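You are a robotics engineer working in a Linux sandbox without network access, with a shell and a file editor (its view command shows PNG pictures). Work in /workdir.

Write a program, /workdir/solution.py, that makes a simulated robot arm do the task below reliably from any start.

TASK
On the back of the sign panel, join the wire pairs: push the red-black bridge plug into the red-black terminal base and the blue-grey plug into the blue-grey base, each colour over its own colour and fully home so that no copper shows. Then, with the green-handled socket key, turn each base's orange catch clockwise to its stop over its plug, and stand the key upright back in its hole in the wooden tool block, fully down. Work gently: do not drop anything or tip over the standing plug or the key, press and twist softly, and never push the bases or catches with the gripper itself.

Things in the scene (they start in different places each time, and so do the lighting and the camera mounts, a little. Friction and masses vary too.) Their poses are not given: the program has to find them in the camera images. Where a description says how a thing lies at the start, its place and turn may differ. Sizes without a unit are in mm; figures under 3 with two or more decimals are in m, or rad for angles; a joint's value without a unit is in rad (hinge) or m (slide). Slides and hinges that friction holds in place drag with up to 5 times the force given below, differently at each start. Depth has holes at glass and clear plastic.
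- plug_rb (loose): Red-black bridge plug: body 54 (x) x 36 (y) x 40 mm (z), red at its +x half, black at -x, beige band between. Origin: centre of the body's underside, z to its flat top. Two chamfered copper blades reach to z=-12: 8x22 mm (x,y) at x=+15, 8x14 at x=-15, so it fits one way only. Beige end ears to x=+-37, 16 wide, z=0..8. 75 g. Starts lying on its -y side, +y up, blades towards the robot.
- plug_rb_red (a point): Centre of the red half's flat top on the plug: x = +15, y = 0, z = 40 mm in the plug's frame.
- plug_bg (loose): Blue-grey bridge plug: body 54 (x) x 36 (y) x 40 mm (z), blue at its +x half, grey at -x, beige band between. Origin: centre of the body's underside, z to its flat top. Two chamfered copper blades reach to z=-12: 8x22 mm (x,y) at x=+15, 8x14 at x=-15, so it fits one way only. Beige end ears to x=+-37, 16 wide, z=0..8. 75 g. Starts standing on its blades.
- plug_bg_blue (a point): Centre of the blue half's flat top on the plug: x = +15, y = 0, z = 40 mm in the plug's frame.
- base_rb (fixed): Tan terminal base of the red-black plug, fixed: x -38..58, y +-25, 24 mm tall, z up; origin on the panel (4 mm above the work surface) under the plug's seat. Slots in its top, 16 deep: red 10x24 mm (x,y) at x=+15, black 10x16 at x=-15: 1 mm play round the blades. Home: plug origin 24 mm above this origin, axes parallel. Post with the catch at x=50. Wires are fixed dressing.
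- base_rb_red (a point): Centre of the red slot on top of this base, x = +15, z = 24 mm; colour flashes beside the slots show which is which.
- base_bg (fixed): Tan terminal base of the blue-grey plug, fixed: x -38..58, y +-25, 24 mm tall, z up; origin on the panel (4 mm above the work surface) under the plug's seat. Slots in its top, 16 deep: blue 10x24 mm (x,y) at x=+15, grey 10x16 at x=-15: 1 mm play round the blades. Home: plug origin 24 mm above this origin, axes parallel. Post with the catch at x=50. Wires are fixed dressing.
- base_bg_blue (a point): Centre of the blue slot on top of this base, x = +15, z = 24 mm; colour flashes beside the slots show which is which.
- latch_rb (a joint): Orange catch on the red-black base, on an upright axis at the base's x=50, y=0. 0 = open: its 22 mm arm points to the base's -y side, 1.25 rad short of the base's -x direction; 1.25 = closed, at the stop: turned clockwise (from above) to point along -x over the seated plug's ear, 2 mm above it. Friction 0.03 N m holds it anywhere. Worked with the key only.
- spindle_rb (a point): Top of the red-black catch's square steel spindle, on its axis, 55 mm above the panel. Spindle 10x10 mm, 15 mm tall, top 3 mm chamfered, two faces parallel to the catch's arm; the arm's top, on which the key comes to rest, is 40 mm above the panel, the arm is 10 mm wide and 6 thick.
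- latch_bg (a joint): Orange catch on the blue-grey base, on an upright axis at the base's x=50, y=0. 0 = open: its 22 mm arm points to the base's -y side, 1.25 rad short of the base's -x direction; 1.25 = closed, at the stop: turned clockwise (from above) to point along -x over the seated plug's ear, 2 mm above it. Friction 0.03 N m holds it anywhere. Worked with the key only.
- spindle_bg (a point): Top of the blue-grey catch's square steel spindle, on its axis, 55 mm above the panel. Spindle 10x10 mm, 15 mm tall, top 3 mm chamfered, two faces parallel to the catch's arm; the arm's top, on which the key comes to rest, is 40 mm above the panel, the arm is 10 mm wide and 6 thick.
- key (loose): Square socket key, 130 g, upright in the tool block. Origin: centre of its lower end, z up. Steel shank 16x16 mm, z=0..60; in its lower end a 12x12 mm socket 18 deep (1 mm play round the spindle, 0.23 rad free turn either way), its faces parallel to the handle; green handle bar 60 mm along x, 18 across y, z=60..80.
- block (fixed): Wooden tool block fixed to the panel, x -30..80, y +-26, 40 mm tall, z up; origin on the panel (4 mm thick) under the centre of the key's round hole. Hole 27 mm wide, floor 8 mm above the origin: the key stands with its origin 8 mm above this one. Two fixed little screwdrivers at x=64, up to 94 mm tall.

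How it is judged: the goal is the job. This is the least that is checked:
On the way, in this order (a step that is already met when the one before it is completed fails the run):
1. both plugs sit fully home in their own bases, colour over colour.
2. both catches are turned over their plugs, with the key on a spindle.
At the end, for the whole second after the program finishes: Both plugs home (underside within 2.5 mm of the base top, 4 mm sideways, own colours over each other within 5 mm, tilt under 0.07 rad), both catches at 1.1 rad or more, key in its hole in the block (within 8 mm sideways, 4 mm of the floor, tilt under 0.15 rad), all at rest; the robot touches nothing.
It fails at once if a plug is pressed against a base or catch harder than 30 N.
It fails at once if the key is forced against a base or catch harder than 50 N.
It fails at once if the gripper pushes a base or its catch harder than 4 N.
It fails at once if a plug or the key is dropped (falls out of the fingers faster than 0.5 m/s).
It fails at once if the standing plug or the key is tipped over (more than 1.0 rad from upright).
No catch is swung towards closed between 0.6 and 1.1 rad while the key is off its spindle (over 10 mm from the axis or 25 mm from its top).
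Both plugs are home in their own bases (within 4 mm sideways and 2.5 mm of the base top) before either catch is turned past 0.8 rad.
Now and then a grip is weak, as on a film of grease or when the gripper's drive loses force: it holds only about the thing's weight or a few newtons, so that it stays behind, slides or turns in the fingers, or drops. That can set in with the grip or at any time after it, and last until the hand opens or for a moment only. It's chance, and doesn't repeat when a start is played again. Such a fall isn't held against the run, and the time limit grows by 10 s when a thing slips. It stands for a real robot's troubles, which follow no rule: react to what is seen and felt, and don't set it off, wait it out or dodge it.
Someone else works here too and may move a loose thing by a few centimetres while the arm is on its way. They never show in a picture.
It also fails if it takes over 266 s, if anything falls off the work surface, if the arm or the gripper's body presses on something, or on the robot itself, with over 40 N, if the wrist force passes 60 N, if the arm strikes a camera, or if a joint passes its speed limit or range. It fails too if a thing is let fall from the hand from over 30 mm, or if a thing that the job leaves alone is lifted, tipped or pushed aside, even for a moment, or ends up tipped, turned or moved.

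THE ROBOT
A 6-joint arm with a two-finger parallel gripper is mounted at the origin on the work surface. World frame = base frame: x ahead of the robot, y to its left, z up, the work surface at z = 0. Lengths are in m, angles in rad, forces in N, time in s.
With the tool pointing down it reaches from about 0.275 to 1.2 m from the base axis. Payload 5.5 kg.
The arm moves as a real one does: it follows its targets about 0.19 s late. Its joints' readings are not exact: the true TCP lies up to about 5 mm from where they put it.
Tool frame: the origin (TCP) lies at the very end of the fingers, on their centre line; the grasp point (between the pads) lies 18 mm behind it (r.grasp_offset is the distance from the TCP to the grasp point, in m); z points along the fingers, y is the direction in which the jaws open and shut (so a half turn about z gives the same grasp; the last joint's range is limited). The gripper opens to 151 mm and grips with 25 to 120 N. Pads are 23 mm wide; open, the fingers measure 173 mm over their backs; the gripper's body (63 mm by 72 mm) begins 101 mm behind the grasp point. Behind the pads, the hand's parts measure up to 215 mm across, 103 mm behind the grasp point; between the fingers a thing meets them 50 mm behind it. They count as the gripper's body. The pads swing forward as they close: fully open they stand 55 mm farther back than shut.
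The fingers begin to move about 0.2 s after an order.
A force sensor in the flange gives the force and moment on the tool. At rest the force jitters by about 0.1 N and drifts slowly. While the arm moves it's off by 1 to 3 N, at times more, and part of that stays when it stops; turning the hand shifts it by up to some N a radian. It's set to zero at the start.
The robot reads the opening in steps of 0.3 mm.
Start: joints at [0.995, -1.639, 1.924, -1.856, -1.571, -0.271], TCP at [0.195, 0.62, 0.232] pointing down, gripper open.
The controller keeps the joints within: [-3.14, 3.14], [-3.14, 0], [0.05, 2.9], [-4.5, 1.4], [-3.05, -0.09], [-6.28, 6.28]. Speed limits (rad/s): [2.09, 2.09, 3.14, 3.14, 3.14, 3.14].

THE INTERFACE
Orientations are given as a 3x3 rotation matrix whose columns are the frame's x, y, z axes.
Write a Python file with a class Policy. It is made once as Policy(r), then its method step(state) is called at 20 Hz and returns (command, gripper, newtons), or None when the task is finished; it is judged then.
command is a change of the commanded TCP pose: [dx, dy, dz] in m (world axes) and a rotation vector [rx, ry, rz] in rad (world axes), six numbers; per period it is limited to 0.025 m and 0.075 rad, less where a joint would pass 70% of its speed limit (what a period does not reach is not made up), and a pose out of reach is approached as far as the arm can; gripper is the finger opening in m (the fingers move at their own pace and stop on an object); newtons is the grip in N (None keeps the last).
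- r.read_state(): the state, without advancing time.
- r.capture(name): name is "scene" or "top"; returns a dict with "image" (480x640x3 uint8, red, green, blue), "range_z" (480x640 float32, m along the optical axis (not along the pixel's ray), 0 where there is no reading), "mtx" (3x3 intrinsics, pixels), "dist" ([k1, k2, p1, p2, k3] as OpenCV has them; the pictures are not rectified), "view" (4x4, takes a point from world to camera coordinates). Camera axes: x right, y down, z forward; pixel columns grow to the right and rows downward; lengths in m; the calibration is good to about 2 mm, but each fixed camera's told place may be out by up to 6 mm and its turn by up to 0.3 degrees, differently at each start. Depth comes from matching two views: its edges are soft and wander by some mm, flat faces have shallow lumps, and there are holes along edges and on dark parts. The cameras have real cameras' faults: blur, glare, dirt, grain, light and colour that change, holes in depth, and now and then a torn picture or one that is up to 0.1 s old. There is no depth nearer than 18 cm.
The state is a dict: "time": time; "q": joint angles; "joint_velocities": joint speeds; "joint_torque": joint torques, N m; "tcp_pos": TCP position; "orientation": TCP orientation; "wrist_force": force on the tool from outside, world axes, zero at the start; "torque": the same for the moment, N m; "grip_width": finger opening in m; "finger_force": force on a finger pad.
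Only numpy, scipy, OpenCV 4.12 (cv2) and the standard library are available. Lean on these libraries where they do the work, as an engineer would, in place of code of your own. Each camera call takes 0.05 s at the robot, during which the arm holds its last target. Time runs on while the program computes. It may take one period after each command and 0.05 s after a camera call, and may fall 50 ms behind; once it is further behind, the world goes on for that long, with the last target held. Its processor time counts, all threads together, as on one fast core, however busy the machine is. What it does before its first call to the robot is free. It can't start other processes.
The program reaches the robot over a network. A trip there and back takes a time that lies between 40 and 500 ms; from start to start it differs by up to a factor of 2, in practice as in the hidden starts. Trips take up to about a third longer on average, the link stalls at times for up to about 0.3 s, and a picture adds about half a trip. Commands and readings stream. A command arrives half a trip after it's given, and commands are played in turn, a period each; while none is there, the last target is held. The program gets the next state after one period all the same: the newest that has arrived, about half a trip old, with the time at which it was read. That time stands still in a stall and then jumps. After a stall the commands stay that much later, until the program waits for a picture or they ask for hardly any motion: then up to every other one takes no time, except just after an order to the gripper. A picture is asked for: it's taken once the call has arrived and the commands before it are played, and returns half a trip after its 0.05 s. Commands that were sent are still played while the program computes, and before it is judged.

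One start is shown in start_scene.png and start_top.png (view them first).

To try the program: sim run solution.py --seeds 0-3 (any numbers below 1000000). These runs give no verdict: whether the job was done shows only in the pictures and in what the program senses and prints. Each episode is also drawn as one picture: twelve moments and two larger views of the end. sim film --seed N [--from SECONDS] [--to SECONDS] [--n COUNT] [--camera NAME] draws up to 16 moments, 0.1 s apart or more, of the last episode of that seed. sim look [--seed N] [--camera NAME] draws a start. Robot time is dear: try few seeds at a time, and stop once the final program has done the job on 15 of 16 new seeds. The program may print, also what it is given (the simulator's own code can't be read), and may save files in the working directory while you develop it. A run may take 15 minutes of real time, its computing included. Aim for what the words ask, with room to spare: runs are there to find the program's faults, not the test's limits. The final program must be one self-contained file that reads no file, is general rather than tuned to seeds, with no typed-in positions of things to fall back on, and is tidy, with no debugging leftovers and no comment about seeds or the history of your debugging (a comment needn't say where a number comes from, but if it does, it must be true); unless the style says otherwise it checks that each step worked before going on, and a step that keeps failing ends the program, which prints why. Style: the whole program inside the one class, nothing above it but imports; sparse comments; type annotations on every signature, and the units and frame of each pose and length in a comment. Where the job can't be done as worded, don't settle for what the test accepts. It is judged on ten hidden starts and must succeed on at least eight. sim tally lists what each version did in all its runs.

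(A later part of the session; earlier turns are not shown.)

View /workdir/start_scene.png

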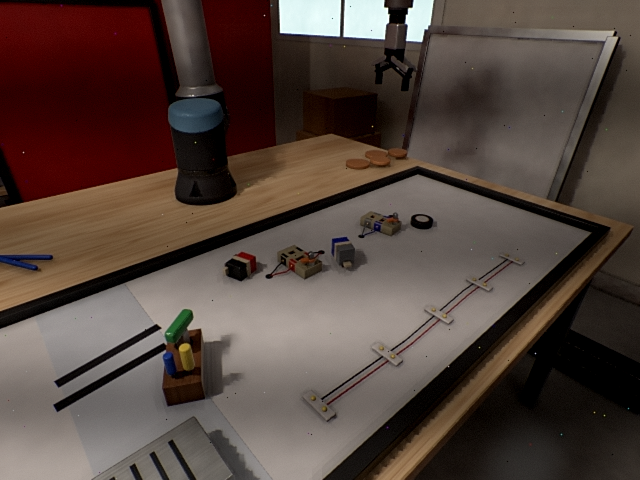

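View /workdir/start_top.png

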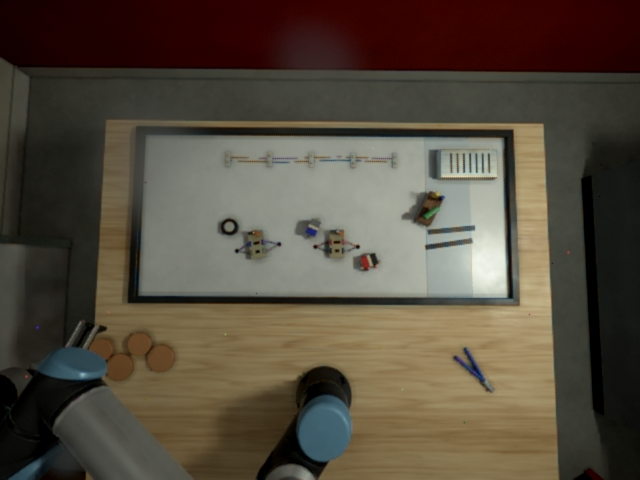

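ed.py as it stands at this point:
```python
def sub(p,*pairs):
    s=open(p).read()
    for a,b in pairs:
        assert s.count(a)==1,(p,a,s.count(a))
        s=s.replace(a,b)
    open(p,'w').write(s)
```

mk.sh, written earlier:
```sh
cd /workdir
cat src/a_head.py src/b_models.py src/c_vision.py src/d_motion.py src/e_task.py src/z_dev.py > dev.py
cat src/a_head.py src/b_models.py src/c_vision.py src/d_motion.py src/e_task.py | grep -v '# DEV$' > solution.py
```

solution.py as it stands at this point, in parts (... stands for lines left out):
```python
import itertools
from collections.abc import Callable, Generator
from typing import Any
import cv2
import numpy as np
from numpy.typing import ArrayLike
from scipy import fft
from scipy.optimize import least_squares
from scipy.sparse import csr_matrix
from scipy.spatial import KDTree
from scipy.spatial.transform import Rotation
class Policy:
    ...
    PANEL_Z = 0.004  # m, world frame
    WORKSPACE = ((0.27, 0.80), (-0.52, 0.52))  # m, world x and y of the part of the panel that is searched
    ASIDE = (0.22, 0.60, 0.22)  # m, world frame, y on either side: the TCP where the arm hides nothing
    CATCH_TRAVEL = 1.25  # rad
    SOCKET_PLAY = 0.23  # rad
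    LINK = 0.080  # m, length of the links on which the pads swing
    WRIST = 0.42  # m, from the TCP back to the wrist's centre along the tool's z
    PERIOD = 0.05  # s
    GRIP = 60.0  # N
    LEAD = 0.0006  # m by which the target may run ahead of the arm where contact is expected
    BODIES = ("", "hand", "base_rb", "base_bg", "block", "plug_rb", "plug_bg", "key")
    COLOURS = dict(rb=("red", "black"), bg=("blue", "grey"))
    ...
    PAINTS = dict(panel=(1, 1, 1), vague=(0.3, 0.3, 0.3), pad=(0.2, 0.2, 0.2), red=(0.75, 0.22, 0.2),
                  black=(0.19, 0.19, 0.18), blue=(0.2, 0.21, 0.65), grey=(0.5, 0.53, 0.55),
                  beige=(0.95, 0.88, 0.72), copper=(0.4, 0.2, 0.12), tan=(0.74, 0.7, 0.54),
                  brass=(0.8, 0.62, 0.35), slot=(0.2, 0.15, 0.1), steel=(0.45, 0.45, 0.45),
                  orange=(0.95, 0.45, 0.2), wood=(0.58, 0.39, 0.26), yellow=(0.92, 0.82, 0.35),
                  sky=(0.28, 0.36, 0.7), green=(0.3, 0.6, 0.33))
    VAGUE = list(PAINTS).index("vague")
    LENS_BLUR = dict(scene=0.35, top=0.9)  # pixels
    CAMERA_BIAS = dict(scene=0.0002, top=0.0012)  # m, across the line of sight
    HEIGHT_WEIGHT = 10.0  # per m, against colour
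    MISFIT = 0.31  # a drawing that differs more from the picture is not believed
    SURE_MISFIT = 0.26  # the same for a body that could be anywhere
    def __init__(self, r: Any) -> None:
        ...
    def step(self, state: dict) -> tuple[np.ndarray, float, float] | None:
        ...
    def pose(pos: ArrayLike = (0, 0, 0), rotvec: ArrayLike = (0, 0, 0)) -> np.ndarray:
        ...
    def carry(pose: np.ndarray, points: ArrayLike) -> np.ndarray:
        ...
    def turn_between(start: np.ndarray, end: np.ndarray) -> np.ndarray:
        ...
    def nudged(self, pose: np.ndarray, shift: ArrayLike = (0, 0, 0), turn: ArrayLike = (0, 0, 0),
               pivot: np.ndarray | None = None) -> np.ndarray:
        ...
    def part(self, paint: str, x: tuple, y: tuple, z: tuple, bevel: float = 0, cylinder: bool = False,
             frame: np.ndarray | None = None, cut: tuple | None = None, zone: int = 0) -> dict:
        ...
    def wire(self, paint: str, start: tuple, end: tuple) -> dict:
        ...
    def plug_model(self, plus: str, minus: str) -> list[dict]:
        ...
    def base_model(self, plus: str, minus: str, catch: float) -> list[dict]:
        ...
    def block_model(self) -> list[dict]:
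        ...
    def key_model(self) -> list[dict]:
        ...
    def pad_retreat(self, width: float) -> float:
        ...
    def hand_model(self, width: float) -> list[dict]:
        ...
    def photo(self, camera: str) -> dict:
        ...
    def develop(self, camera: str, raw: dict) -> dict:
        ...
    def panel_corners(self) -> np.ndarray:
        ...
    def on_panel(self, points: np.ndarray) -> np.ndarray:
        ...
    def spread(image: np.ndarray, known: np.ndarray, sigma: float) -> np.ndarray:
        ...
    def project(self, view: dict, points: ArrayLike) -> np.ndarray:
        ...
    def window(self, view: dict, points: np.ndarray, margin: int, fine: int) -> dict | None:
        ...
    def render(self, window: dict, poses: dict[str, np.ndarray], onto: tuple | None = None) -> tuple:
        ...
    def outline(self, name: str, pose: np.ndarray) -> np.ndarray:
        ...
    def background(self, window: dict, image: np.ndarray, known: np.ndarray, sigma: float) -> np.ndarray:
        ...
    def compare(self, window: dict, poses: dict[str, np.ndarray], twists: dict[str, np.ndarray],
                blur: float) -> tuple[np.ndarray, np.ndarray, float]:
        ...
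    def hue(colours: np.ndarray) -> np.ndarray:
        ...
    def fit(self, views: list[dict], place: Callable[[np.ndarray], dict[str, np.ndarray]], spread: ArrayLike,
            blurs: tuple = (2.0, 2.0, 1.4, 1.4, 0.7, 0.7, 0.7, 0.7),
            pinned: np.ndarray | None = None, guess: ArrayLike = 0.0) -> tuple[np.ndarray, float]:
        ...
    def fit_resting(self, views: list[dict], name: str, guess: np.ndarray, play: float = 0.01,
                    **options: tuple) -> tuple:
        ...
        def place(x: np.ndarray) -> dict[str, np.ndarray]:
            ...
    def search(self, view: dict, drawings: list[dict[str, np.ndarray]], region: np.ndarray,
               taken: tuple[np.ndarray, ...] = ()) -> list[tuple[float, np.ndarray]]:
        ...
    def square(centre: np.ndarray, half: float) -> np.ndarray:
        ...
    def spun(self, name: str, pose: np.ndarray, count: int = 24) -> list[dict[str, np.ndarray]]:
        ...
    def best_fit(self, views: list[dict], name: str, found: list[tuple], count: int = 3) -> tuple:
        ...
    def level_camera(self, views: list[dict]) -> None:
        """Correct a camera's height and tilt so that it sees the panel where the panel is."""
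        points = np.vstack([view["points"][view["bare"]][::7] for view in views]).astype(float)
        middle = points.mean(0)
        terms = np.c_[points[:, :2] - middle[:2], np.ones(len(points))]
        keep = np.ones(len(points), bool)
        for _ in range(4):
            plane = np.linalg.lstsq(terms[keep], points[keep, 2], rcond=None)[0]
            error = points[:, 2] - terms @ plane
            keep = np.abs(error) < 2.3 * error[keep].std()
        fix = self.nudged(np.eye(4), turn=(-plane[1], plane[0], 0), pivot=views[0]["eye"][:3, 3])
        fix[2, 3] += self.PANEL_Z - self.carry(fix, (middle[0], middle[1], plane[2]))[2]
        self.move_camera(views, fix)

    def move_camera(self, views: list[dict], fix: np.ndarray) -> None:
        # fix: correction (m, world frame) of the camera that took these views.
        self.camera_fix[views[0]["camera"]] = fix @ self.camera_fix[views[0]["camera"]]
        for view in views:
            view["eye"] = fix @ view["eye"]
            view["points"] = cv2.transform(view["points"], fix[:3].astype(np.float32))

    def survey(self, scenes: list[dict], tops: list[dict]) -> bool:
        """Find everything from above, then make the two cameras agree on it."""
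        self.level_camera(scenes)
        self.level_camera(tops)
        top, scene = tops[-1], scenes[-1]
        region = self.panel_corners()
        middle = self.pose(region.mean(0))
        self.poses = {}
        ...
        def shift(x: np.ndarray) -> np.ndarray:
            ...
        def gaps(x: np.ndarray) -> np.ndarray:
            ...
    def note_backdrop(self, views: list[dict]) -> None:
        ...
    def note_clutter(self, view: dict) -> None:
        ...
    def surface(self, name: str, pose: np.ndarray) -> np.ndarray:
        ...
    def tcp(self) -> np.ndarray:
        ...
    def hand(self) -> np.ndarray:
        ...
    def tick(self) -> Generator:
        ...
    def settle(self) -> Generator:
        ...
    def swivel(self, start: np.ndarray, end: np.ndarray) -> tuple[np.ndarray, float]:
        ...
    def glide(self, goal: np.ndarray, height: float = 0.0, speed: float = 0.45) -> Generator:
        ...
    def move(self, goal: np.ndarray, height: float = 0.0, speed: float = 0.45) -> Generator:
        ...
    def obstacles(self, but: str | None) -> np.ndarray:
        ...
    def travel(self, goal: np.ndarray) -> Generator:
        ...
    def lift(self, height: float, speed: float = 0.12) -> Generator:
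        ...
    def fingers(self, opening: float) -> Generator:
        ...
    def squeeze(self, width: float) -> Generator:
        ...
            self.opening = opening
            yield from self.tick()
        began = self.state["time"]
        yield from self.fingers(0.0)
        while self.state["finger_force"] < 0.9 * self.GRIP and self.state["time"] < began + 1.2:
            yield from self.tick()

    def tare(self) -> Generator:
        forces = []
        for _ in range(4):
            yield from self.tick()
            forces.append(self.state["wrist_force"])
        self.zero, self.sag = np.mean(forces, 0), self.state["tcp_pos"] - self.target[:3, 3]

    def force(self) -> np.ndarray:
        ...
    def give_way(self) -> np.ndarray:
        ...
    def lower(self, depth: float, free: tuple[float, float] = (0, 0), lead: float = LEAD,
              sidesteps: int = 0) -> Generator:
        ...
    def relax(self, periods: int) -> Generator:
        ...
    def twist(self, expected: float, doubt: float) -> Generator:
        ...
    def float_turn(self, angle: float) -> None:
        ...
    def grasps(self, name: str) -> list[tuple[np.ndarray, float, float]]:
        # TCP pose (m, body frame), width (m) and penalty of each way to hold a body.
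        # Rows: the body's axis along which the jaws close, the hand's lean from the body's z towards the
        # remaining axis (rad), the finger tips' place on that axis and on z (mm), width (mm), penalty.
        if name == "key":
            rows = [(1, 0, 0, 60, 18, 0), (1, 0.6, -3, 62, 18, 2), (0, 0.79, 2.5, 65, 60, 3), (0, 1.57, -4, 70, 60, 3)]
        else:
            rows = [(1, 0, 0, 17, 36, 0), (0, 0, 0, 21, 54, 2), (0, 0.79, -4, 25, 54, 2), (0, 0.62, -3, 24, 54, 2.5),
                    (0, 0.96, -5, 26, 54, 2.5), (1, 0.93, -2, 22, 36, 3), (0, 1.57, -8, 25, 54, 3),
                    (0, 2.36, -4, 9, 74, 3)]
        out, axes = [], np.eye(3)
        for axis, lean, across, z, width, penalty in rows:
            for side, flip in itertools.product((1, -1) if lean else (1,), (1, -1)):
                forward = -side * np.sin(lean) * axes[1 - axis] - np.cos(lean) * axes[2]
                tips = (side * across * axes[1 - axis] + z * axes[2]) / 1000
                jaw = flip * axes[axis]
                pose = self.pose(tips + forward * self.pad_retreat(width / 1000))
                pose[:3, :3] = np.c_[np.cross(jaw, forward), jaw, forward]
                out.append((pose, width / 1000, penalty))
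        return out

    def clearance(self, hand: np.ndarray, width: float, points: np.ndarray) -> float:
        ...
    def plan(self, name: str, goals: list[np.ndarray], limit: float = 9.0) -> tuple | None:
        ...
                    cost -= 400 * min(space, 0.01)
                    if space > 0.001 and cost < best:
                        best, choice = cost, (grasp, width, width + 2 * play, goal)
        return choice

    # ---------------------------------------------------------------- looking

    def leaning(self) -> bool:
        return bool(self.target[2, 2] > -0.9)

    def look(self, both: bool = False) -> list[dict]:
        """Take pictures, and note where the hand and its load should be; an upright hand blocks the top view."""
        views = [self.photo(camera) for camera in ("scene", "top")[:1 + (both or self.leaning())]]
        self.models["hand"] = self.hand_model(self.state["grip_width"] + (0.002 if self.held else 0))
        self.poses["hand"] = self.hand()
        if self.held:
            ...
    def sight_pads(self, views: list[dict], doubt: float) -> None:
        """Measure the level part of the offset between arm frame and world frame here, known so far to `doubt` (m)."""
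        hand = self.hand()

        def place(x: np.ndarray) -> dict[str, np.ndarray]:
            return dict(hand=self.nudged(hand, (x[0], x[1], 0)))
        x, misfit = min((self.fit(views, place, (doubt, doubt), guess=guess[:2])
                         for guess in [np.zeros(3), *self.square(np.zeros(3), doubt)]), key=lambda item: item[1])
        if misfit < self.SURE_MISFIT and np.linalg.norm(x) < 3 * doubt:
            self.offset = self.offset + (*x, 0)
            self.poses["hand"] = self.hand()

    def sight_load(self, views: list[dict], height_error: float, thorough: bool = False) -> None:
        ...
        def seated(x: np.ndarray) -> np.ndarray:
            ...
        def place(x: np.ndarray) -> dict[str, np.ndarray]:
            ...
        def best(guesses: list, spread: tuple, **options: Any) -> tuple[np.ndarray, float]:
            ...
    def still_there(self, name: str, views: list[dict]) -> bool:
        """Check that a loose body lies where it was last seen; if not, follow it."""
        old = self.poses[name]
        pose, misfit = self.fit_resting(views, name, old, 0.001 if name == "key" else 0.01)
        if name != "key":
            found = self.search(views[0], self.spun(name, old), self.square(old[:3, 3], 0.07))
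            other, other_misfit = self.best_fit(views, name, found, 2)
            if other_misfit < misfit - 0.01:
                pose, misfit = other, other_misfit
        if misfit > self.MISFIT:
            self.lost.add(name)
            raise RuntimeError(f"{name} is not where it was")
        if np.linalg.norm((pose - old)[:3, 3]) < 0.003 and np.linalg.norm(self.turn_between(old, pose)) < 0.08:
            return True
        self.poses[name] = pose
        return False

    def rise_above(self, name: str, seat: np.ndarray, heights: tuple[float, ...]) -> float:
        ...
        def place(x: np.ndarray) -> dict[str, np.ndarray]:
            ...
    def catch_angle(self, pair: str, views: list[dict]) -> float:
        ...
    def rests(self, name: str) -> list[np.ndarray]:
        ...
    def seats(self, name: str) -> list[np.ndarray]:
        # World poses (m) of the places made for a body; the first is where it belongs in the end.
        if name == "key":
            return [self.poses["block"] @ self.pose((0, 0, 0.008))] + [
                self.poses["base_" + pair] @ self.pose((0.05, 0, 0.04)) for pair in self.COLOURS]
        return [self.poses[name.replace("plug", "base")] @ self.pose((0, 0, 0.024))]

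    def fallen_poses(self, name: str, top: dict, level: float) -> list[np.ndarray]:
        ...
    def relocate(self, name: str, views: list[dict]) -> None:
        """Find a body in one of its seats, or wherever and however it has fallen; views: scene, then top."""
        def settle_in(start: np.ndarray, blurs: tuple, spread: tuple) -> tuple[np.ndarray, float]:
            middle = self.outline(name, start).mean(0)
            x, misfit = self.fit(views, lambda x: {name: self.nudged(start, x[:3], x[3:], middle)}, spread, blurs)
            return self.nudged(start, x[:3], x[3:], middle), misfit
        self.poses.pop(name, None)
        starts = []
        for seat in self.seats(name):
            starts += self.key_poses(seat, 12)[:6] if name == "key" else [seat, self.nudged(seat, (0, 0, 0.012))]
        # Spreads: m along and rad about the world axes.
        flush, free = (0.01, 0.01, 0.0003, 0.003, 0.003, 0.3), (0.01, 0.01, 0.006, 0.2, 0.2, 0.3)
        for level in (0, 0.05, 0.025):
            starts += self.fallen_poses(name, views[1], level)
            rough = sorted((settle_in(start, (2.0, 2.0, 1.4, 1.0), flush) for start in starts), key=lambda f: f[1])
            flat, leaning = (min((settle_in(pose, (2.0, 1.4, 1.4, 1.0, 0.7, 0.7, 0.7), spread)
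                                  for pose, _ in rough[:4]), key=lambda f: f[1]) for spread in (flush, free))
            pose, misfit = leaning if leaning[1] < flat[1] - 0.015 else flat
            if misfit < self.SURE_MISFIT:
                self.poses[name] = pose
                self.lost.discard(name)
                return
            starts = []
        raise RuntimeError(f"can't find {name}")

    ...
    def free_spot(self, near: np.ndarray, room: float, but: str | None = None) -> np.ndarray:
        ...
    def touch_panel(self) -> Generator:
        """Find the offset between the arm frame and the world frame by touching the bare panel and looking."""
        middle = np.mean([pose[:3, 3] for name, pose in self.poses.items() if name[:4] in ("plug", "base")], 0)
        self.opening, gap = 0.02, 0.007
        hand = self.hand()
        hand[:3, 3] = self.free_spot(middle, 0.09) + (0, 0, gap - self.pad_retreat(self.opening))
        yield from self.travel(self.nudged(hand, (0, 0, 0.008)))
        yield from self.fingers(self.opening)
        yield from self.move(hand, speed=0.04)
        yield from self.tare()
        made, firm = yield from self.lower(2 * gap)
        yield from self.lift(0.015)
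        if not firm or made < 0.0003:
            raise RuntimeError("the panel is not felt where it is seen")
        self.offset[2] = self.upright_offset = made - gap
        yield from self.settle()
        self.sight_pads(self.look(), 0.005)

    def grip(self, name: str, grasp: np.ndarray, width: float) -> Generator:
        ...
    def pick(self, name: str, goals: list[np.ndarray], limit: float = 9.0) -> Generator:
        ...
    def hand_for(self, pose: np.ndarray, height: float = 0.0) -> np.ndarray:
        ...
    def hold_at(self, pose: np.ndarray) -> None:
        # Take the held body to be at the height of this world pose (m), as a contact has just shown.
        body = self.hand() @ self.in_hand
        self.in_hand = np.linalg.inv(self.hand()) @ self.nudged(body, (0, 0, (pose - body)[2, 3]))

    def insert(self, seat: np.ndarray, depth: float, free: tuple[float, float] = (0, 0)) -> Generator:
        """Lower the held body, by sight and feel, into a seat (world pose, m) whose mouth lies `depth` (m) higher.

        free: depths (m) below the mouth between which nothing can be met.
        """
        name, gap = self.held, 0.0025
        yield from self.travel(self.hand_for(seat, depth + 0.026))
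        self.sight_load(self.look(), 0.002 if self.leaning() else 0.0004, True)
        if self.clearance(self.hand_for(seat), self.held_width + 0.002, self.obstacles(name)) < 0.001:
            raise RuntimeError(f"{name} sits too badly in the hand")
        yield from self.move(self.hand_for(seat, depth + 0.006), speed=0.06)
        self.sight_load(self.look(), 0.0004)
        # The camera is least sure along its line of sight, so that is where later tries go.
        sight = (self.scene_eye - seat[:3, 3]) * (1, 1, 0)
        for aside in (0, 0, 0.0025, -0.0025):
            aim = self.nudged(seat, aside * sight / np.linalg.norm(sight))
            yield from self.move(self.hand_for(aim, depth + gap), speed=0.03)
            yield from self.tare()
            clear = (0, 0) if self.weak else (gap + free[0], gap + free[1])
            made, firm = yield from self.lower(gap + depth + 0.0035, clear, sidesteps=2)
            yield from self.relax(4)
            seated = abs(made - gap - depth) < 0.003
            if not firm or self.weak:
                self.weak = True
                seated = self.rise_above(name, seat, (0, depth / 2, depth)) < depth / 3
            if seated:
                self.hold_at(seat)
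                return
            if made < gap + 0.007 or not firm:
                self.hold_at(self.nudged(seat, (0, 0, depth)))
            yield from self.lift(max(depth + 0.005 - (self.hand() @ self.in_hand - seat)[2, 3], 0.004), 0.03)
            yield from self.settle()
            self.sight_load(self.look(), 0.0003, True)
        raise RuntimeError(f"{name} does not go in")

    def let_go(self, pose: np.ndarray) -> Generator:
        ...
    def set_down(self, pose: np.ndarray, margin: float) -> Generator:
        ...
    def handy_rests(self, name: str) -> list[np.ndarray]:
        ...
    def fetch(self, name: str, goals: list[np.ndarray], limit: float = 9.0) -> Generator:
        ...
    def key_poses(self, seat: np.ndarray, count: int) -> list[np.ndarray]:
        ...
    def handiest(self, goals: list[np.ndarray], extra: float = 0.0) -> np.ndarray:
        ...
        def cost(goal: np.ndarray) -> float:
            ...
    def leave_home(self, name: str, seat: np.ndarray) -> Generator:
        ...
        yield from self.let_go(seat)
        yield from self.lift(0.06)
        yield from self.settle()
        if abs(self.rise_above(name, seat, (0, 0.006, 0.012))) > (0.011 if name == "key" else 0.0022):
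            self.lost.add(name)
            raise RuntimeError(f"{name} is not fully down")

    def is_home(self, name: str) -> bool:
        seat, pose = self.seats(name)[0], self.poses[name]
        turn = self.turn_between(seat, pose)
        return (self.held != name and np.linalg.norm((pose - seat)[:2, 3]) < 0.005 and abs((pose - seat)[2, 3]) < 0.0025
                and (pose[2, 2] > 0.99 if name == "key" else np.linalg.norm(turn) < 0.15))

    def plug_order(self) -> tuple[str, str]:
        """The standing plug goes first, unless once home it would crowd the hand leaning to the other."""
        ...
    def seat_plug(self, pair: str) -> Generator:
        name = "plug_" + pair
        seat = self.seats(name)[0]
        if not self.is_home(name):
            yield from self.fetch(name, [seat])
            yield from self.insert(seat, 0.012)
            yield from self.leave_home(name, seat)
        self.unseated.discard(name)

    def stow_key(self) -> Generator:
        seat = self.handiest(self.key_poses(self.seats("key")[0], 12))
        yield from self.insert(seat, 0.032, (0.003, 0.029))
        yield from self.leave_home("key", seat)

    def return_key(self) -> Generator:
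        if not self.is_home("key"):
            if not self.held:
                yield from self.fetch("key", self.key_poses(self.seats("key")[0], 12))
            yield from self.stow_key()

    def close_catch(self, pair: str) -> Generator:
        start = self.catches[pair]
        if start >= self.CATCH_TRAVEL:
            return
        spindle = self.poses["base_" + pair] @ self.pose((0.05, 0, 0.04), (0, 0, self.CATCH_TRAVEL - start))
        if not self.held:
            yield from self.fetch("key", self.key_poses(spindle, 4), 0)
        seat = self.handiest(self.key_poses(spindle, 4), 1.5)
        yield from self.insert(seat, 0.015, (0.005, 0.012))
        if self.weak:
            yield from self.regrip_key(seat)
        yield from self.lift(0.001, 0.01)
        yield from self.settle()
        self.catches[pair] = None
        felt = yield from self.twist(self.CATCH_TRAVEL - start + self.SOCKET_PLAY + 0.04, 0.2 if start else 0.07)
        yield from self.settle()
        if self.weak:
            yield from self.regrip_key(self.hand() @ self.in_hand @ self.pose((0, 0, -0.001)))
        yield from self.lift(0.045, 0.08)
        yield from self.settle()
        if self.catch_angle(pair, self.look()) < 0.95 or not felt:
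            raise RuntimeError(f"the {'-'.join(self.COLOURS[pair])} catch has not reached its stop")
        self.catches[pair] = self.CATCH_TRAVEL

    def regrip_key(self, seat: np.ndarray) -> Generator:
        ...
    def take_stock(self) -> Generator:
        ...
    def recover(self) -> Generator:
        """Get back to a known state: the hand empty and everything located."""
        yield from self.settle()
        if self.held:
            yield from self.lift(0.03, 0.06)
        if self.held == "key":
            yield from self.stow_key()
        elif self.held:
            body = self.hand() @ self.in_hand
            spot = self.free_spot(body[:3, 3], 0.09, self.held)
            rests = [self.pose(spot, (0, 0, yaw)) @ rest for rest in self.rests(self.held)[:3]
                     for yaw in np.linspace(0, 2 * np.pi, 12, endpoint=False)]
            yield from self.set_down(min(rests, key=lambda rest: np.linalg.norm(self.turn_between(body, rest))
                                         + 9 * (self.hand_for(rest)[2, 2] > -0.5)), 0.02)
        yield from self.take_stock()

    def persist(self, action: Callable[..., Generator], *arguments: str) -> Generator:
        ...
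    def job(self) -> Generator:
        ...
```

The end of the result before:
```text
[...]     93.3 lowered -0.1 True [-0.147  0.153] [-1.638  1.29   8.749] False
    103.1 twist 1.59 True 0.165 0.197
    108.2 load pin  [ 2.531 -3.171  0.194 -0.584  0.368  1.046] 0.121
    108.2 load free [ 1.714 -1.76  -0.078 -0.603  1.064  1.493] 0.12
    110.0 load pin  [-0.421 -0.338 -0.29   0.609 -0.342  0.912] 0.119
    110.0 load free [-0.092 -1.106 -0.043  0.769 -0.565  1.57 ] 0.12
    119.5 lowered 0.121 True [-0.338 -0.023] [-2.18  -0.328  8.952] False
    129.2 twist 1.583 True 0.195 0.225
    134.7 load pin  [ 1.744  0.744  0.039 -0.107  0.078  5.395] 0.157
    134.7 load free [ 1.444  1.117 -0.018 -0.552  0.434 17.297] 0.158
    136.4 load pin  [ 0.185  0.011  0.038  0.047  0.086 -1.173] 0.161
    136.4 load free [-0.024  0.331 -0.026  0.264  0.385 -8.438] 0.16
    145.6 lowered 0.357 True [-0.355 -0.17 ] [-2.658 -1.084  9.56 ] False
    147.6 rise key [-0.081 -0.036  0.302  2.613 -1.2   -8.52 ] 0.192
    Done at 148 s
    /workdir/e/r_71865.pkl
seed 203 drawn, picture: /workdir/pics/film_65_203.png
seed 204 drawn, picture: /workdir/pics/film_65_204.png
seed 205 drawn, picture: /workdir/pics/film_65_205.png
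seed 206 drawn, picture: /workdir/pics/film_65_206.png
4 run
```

```bash
cd /workdir && cat > pk.py <<'E'
import pickle,sys,numpy as np,itertools
for f in sys.argv[1:]:
    log,_=pickle.load(open(f,'rb'));print(f)
    for w,g in itertools.groupby(log,key=lambda l:l['what']):
        g=list(g);F=np.array([l['wrist_force'] for l in g]);k=np.linalg.norm(F,axis=1).argmax()
        if np.linalg.norm(F[k])>12.5 or ('let_go' in w or 'leave_home/lift' in w) and np.ptp(F,axis=0).max()>3: print('  %.1f'%g[k]['time'],w,F[k].round(1),'ptp',np.ptp(F,axis=0).round(1))
E
python3 pk.py e/r_72588.pkl e/r_73336.pkl
```

View /workdir/pics/film_65_204.png

```text
e/r_72588.pkl
  14.2 persist/touch_panel/lower [-11.3   2.   23.2] ptp [11.4  2.6 23.7]
  22.0 persist/seat_plug/fetch/pick/grip/squeeze/fingers [-4.9  5.2 11.3] ptp [ 4.3  2.4 11.3]
  22.2 persist/seat_plug/fetch/pick/grip/relax [-4.7  5.6 11. ] ptp [0.1 0.2 0.3]
  22.3 persist/seat_plug/fetch/pick/lift/glide [-4.6  5.4 11.1] ptp [ 4.5  2.4 12.9]
  40.7 persist/seat_plug/insert/lower [ 0.1  1.1 12.6] ptp [ 5.4  2.  13.6]
  41.3 persist/seat_plug/leave_home/let_go/fingers [4.7 0.3 6.6] ptp [1.7 0.8 7. ]
  73.3 persist/seat_plug/insert/lower [-4.2  0.6 15.2] ptp [ 4.6  2.3 13.8]
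  73.8 persist/seat_plug/insert/relax [-2.2 -0.5 12.4] ptp [0.9 0.5 0.9]
  74.0 persist/seat_plug/leave_home/let_go/fingers [-1.1 -1.  11.3] ptp [1.2 0.9 8.5]
  159.9 persist/return_key/stow_key/leave_home/let_go/fingers [-2.7  3.1  8.2] ptp [2.3 1.7 8.5]
e/r_73336.pkl
  14.5 persist/touch_panel/lower [-10.6   1.6  22. ] ptp [11.1  2.1 21.9]
  22.2 persist/seat_plug/fetch/pick/grip/squeeze/fingers [-4.6  2.9 12.9] ptp [ 5.   2.7 12.8]
  22.4 persist/seat_plug/fetch/pick/grip/relax [-4.5  2.8 12.2] ptp [0.1 0.1 0.2]
  22.6 persist/seat_plug/fetch/pick/lift/glide [-4.5  3.3 12.3] ptp [ 4.7  3.4 14.1]
  38.9 persist/seat_plug/insert/lower [-4.1  3.  11.5] ptp [ 5.2  3.1 12.4]
  39.4 persist/seat_plug/leave_home/let_go/fingers [0.1 1.1 6.9] ptp [1.6 1.  6.8]
  70.3 persist/seat_plug/leave_home/let_go/fingers [-0.7 -0.9  9.5] ptp [1.3 1.2 9.3]
  153.1 persist/return_key/stow_key/leave_home/let_go/fingers [-1.8 -1.3  8.9] ptp [1.9 1.8 8.7]
```

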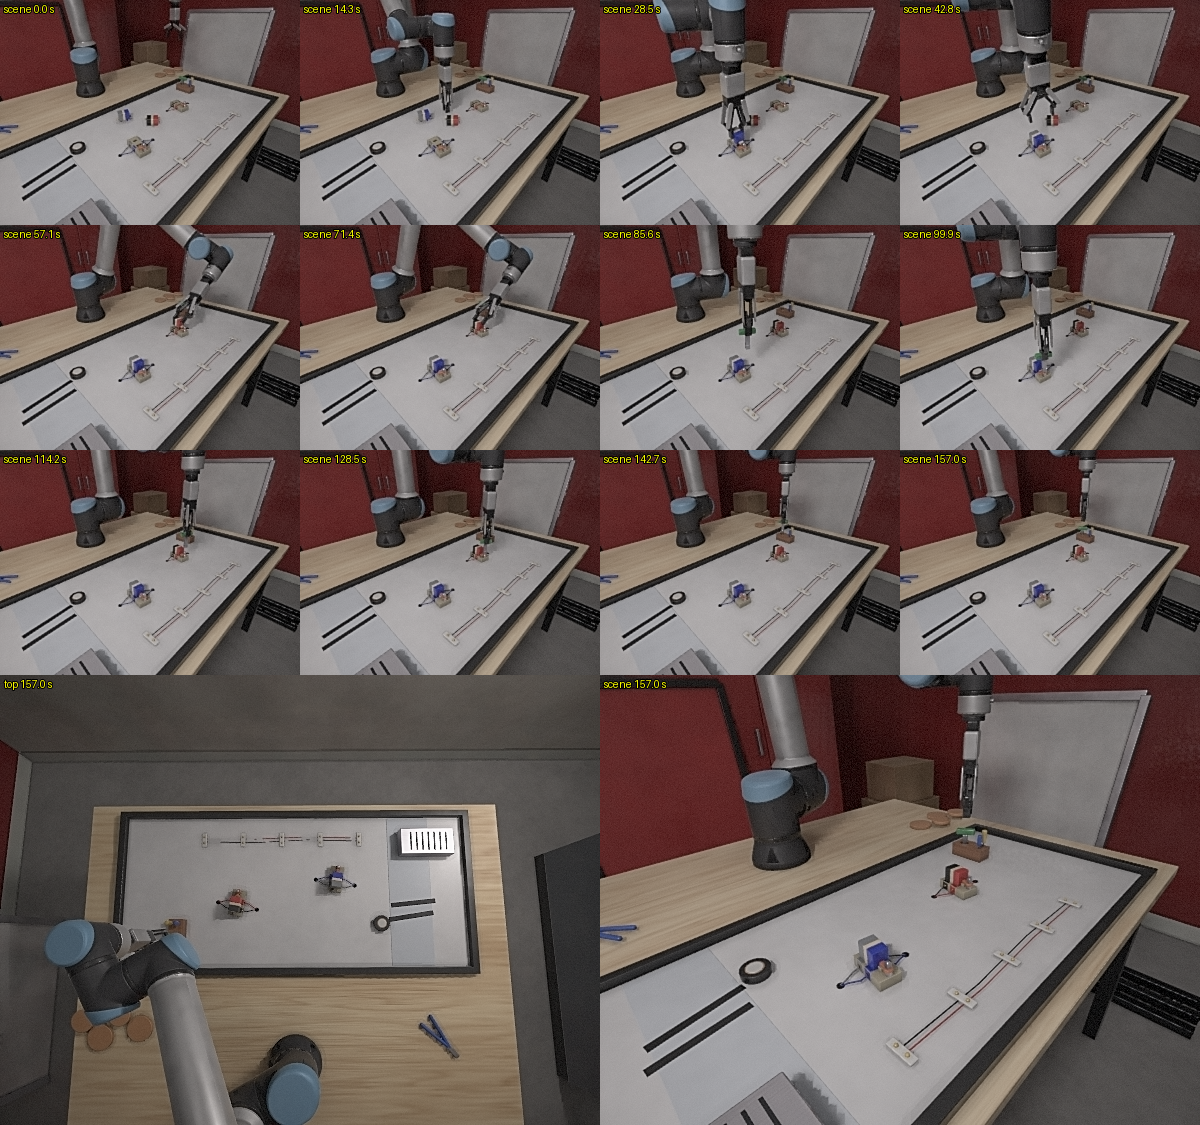

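```bash
cd /workdir && python3 - <<'E'
from ed import sub
sub('src/e_task.py',("self.lower(2 * gap)","self.lower(2 * gap, lead=0.75 * self.LEAD)"),
("    def leaning(self) -> bool:\n        return bool(self.target[2, 2] > -0.9)\n\n","    def leaning(self) -> bool:\n        return bool(self.target[2, 2] > -0.9)\n\n"),
("        if name == \"key\":\n            rows","        if name == \"key\":\n            rows"))
E
sh mk.sh; python3 - <<'E'
import ast
src=open('/workdir/solution.py').read();L=src.splitlines()
t=ast.parse(src)
import re
for n in t.body[-1].body:
    if isinstance(n,ast.FunctionDef):
        body='\n'.join(L[n.lineno-1:n.end_lineno])
        uses=len(re.findall(r'self\.'+n.name+r'\b',src))
        if not re.search(r'#|"""',body) or not uses: print(n.name,uses)
for a in set(re.findall(r'self\.(\w+)',src))|set(re.findall(r'^    ([A-Z_]+) =',src,re.M)):
    if len(re.findall(r'\b'+a+r'\b',src))<2: print('once',a)
E
grep -n "Callable\|fft\|KDTree\|csr_m\|least_sq\|Any" solution.py | wc -l; sed -n '/def compare/,/def hue/p' solution.py | head -30
```

```text
__init__ 0
step 0
photo 2
tare 4
leaning 2
is_home 2
seat_plug 1
stow_key 3
return_key 1
close_catch 1
job 1
19
    def compare(self, window: dict, poses: dict[str, np.ndarray], twists: dict[str, np.ndarray],
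                blur: float) -> tuple[np.ndarray, np.ndarray, float]:
        """Normal equations and misfit of the drawn bodies against the picture; face colours are free."""
        # poses: m, world frame; twists[name][k]: 4x4 world motion of the body per unit of parameter k.
        view, fine, (cols, rows) = window["view"], window["fine"], window["size"]
        depth, code = self.render(window, poses, window["still"])
        faces = np.flatnonzero(np.bincount(np.r_[0, code.ravel()]))
        face = np.searchsorted(faces, code)
        pixel = (np.arange(rows * fine) // fine * cols)[:, None] + np.arange(cols * fine) // fine
        cover = np.bincount((pixel * len(faces) + face).ravel(), minlength=rows * cols * len(faces))
        cover = cover.reshape(rows, cols, -1).astype(np.float32) / fine ** 2
        paint = faces % 1000 // 10
        moving = np.isin(faces // 1000, [self.BODIES.index(n) for n in poses]) & (paint != self.VAGUE)
        square = np.ones((3, 3), np.uint8)
        drawn = depth[fine // 2::fine, fine // 2::fine]
        measured = view["depth"][window["crop"]]
        hidden = (measured > 0) & (measured < cv2.erode(drawn, square, iterations=2) - 0.06) \
            & (view["points"][window["crop"]][..., 2] > 0.13) & (cv2.erode(drawn, square, iterations=2) < 9)
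        hidden = cv2.dilate(cv2.morphologyEx(hidden.astype(np.uint8), cv2.MORPH_OPEN, square), square, iterations=3)
        hidden = (hidden > 0) | (cv2.dilate(cover[..., paint == self.VAGUE].sum(2), square) > 0)
        own = cover[..., moving].sum(2)
        used = (cv2.dilate(own, square, iterations=int(1.5 + blur)) > 0) & ~hidden
        if (own * used).sum() < 15:
            return 0, 0, np.nan
        sharp = view["image"][window["crop"]] / view["white"][window["crop"]].mean((0, 1))
        image = cv2.GaussianBlur(sharp, (0, 0), blur)
        open_ground = (cv2.erode(cover[..., 0], square, iterations=int(0.7 + blur)) > 0.99) & ~hidden
        ground = self.background(window, sharp, open_ground, 2.2 * blur)
        soft = np.hypot(blur, self.LENS_BLUR[view["camera"]])
        target = (image - cv2.GaussianBlur(cover[..., :1] * ground, (0, 0), soft))[used]
```

```bash
cd /workdir && python3 - <<'E'
from ed import sub
sub('src/d_motion.py',("    def tare(self) -> Generator:\n",'    def tare(self) -> Generator:\n        """Note the force (N) and the arm\'s lag (m), both in world axes, while nothing is touched."""\n'))
sub('src/e_task.py',
("    def is_home(self, name: str) -> bool:\n","    def is_home(self, name: str) -> bool:\n        # seat, pose: m, world frame; turn: rad.\n"),
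("        seat = self.seats(name)[0]\n        if not","        seat = self.seats(name)[0]  # m, world frame\n        if not"),
("    def stow_key(self) -> Generator:\n","    def stow_key(self) -> Generator:\n        # seat: m, world frame; depths below the hole's mouth: m.\n"),
("    def close_catch(self, pair: str) -> Generator:\n","    def close_catch(self, pair: str) -> Generator:\n        # start: rad from open; spindle, seat: poses of the key, m, world frame; depths and lifts: m along world z.\n"),
("        hand = self.hand()\n        aside = self.nudged","        hand = self.hand()  # m, world frame\n        aside = self.nudged"),
("            body = self.hand() @ self.in_hand\n            spot","            body = self.hand() @ self.in_hand  # m, world frame\n            spot"),
("        self.opening, gap = 0.02, 0.007\n","        self.opening, gap = 0.02, 0.007  # m\n"),
("        name, gap = self.held, 0.0025\n","        name, gap = self.held, 0.0025  # m above the mouth where feeling begins\n"),
('''        """Check that a loose body lies where it was last seen; if not, follow it."""''','''        """Check that a loose body lies at its last seen world pose (m); if not, follow it."""'''),
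("        self.poses.pop(name, None)\n        starts = []\n","        self.poses.pop(name, None)\n        starts = []  # m, world frame\n"),
)
sub('src/c_vision.py',('"""Find everything from above, then make the two cameras agree on it."""','"""Find every body\'s world pose (m) from above, then make the two cameras agree on them."""'),
('''sees the panel where the panel is."""\n''','''sees the panel where the panel is."""\n        # points, plane, fix: m, world frame.\n'''))
E
sh mk.sh; awk 'length>120{print FILENAME": "FNR": "length}' solution.py; python3 -m pyflakes solution.py; sim run solution.py --seeds 300-303
```

```text
seed 300: ran (149.55 s, 10.23 s of it while the program computed)
  peaks (forces smoothed over 0.04 s; joint_speed as a share of its limit): {'wrist_N': 16.72, 'joint_speed': 0.57}; upsets: ['plug_rb was moved 15 mm at 8.3 s']
  printed:
    Done at 148 s
seed 301: ran (146.84 s, 9.24 s of it while the program computed)
  peaks (forces smoothed over 0.04 s; joint_speed as a share of its limit): {'wrist_N': 17.53, 'joint_speed': 0.5}; upsets: ['plug_rb was moved 23 mm at 7.0 s']
  printed:
    Done at 145 s
seed 302: ran (176.23 s, 10.96 s of it while the program computed)
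  peaks (forces smoothed over 0.04 s; joint_speed as a share of its limit): {'wrist_N': 17.7, 'joint_speed': 0.54}; upsets: ['plug_rb was moved 35 mm at 8.1 s']
  printed:
    Done at 174 s
seed 303: ran (159.22 s, 7.96 s of it while the program computed)
  peaks (forces smoothed over 0.04 s; joint_speed as a share of its limit): {'wrist_N': 17.85, 'joint_speed': 0.53}
  printed:
    Done at 157 s
seed 300 drawn, picture: /workdir/pics/film_69_300.png
seed 301 drawn, picture: /workdir/pics/film_69_301.png
seed 302 drawn, picture: /workdir/pics/film_69_302.png
seed 303 drawn, picture: /workdir/pics/film_69_303.png
4 run
```

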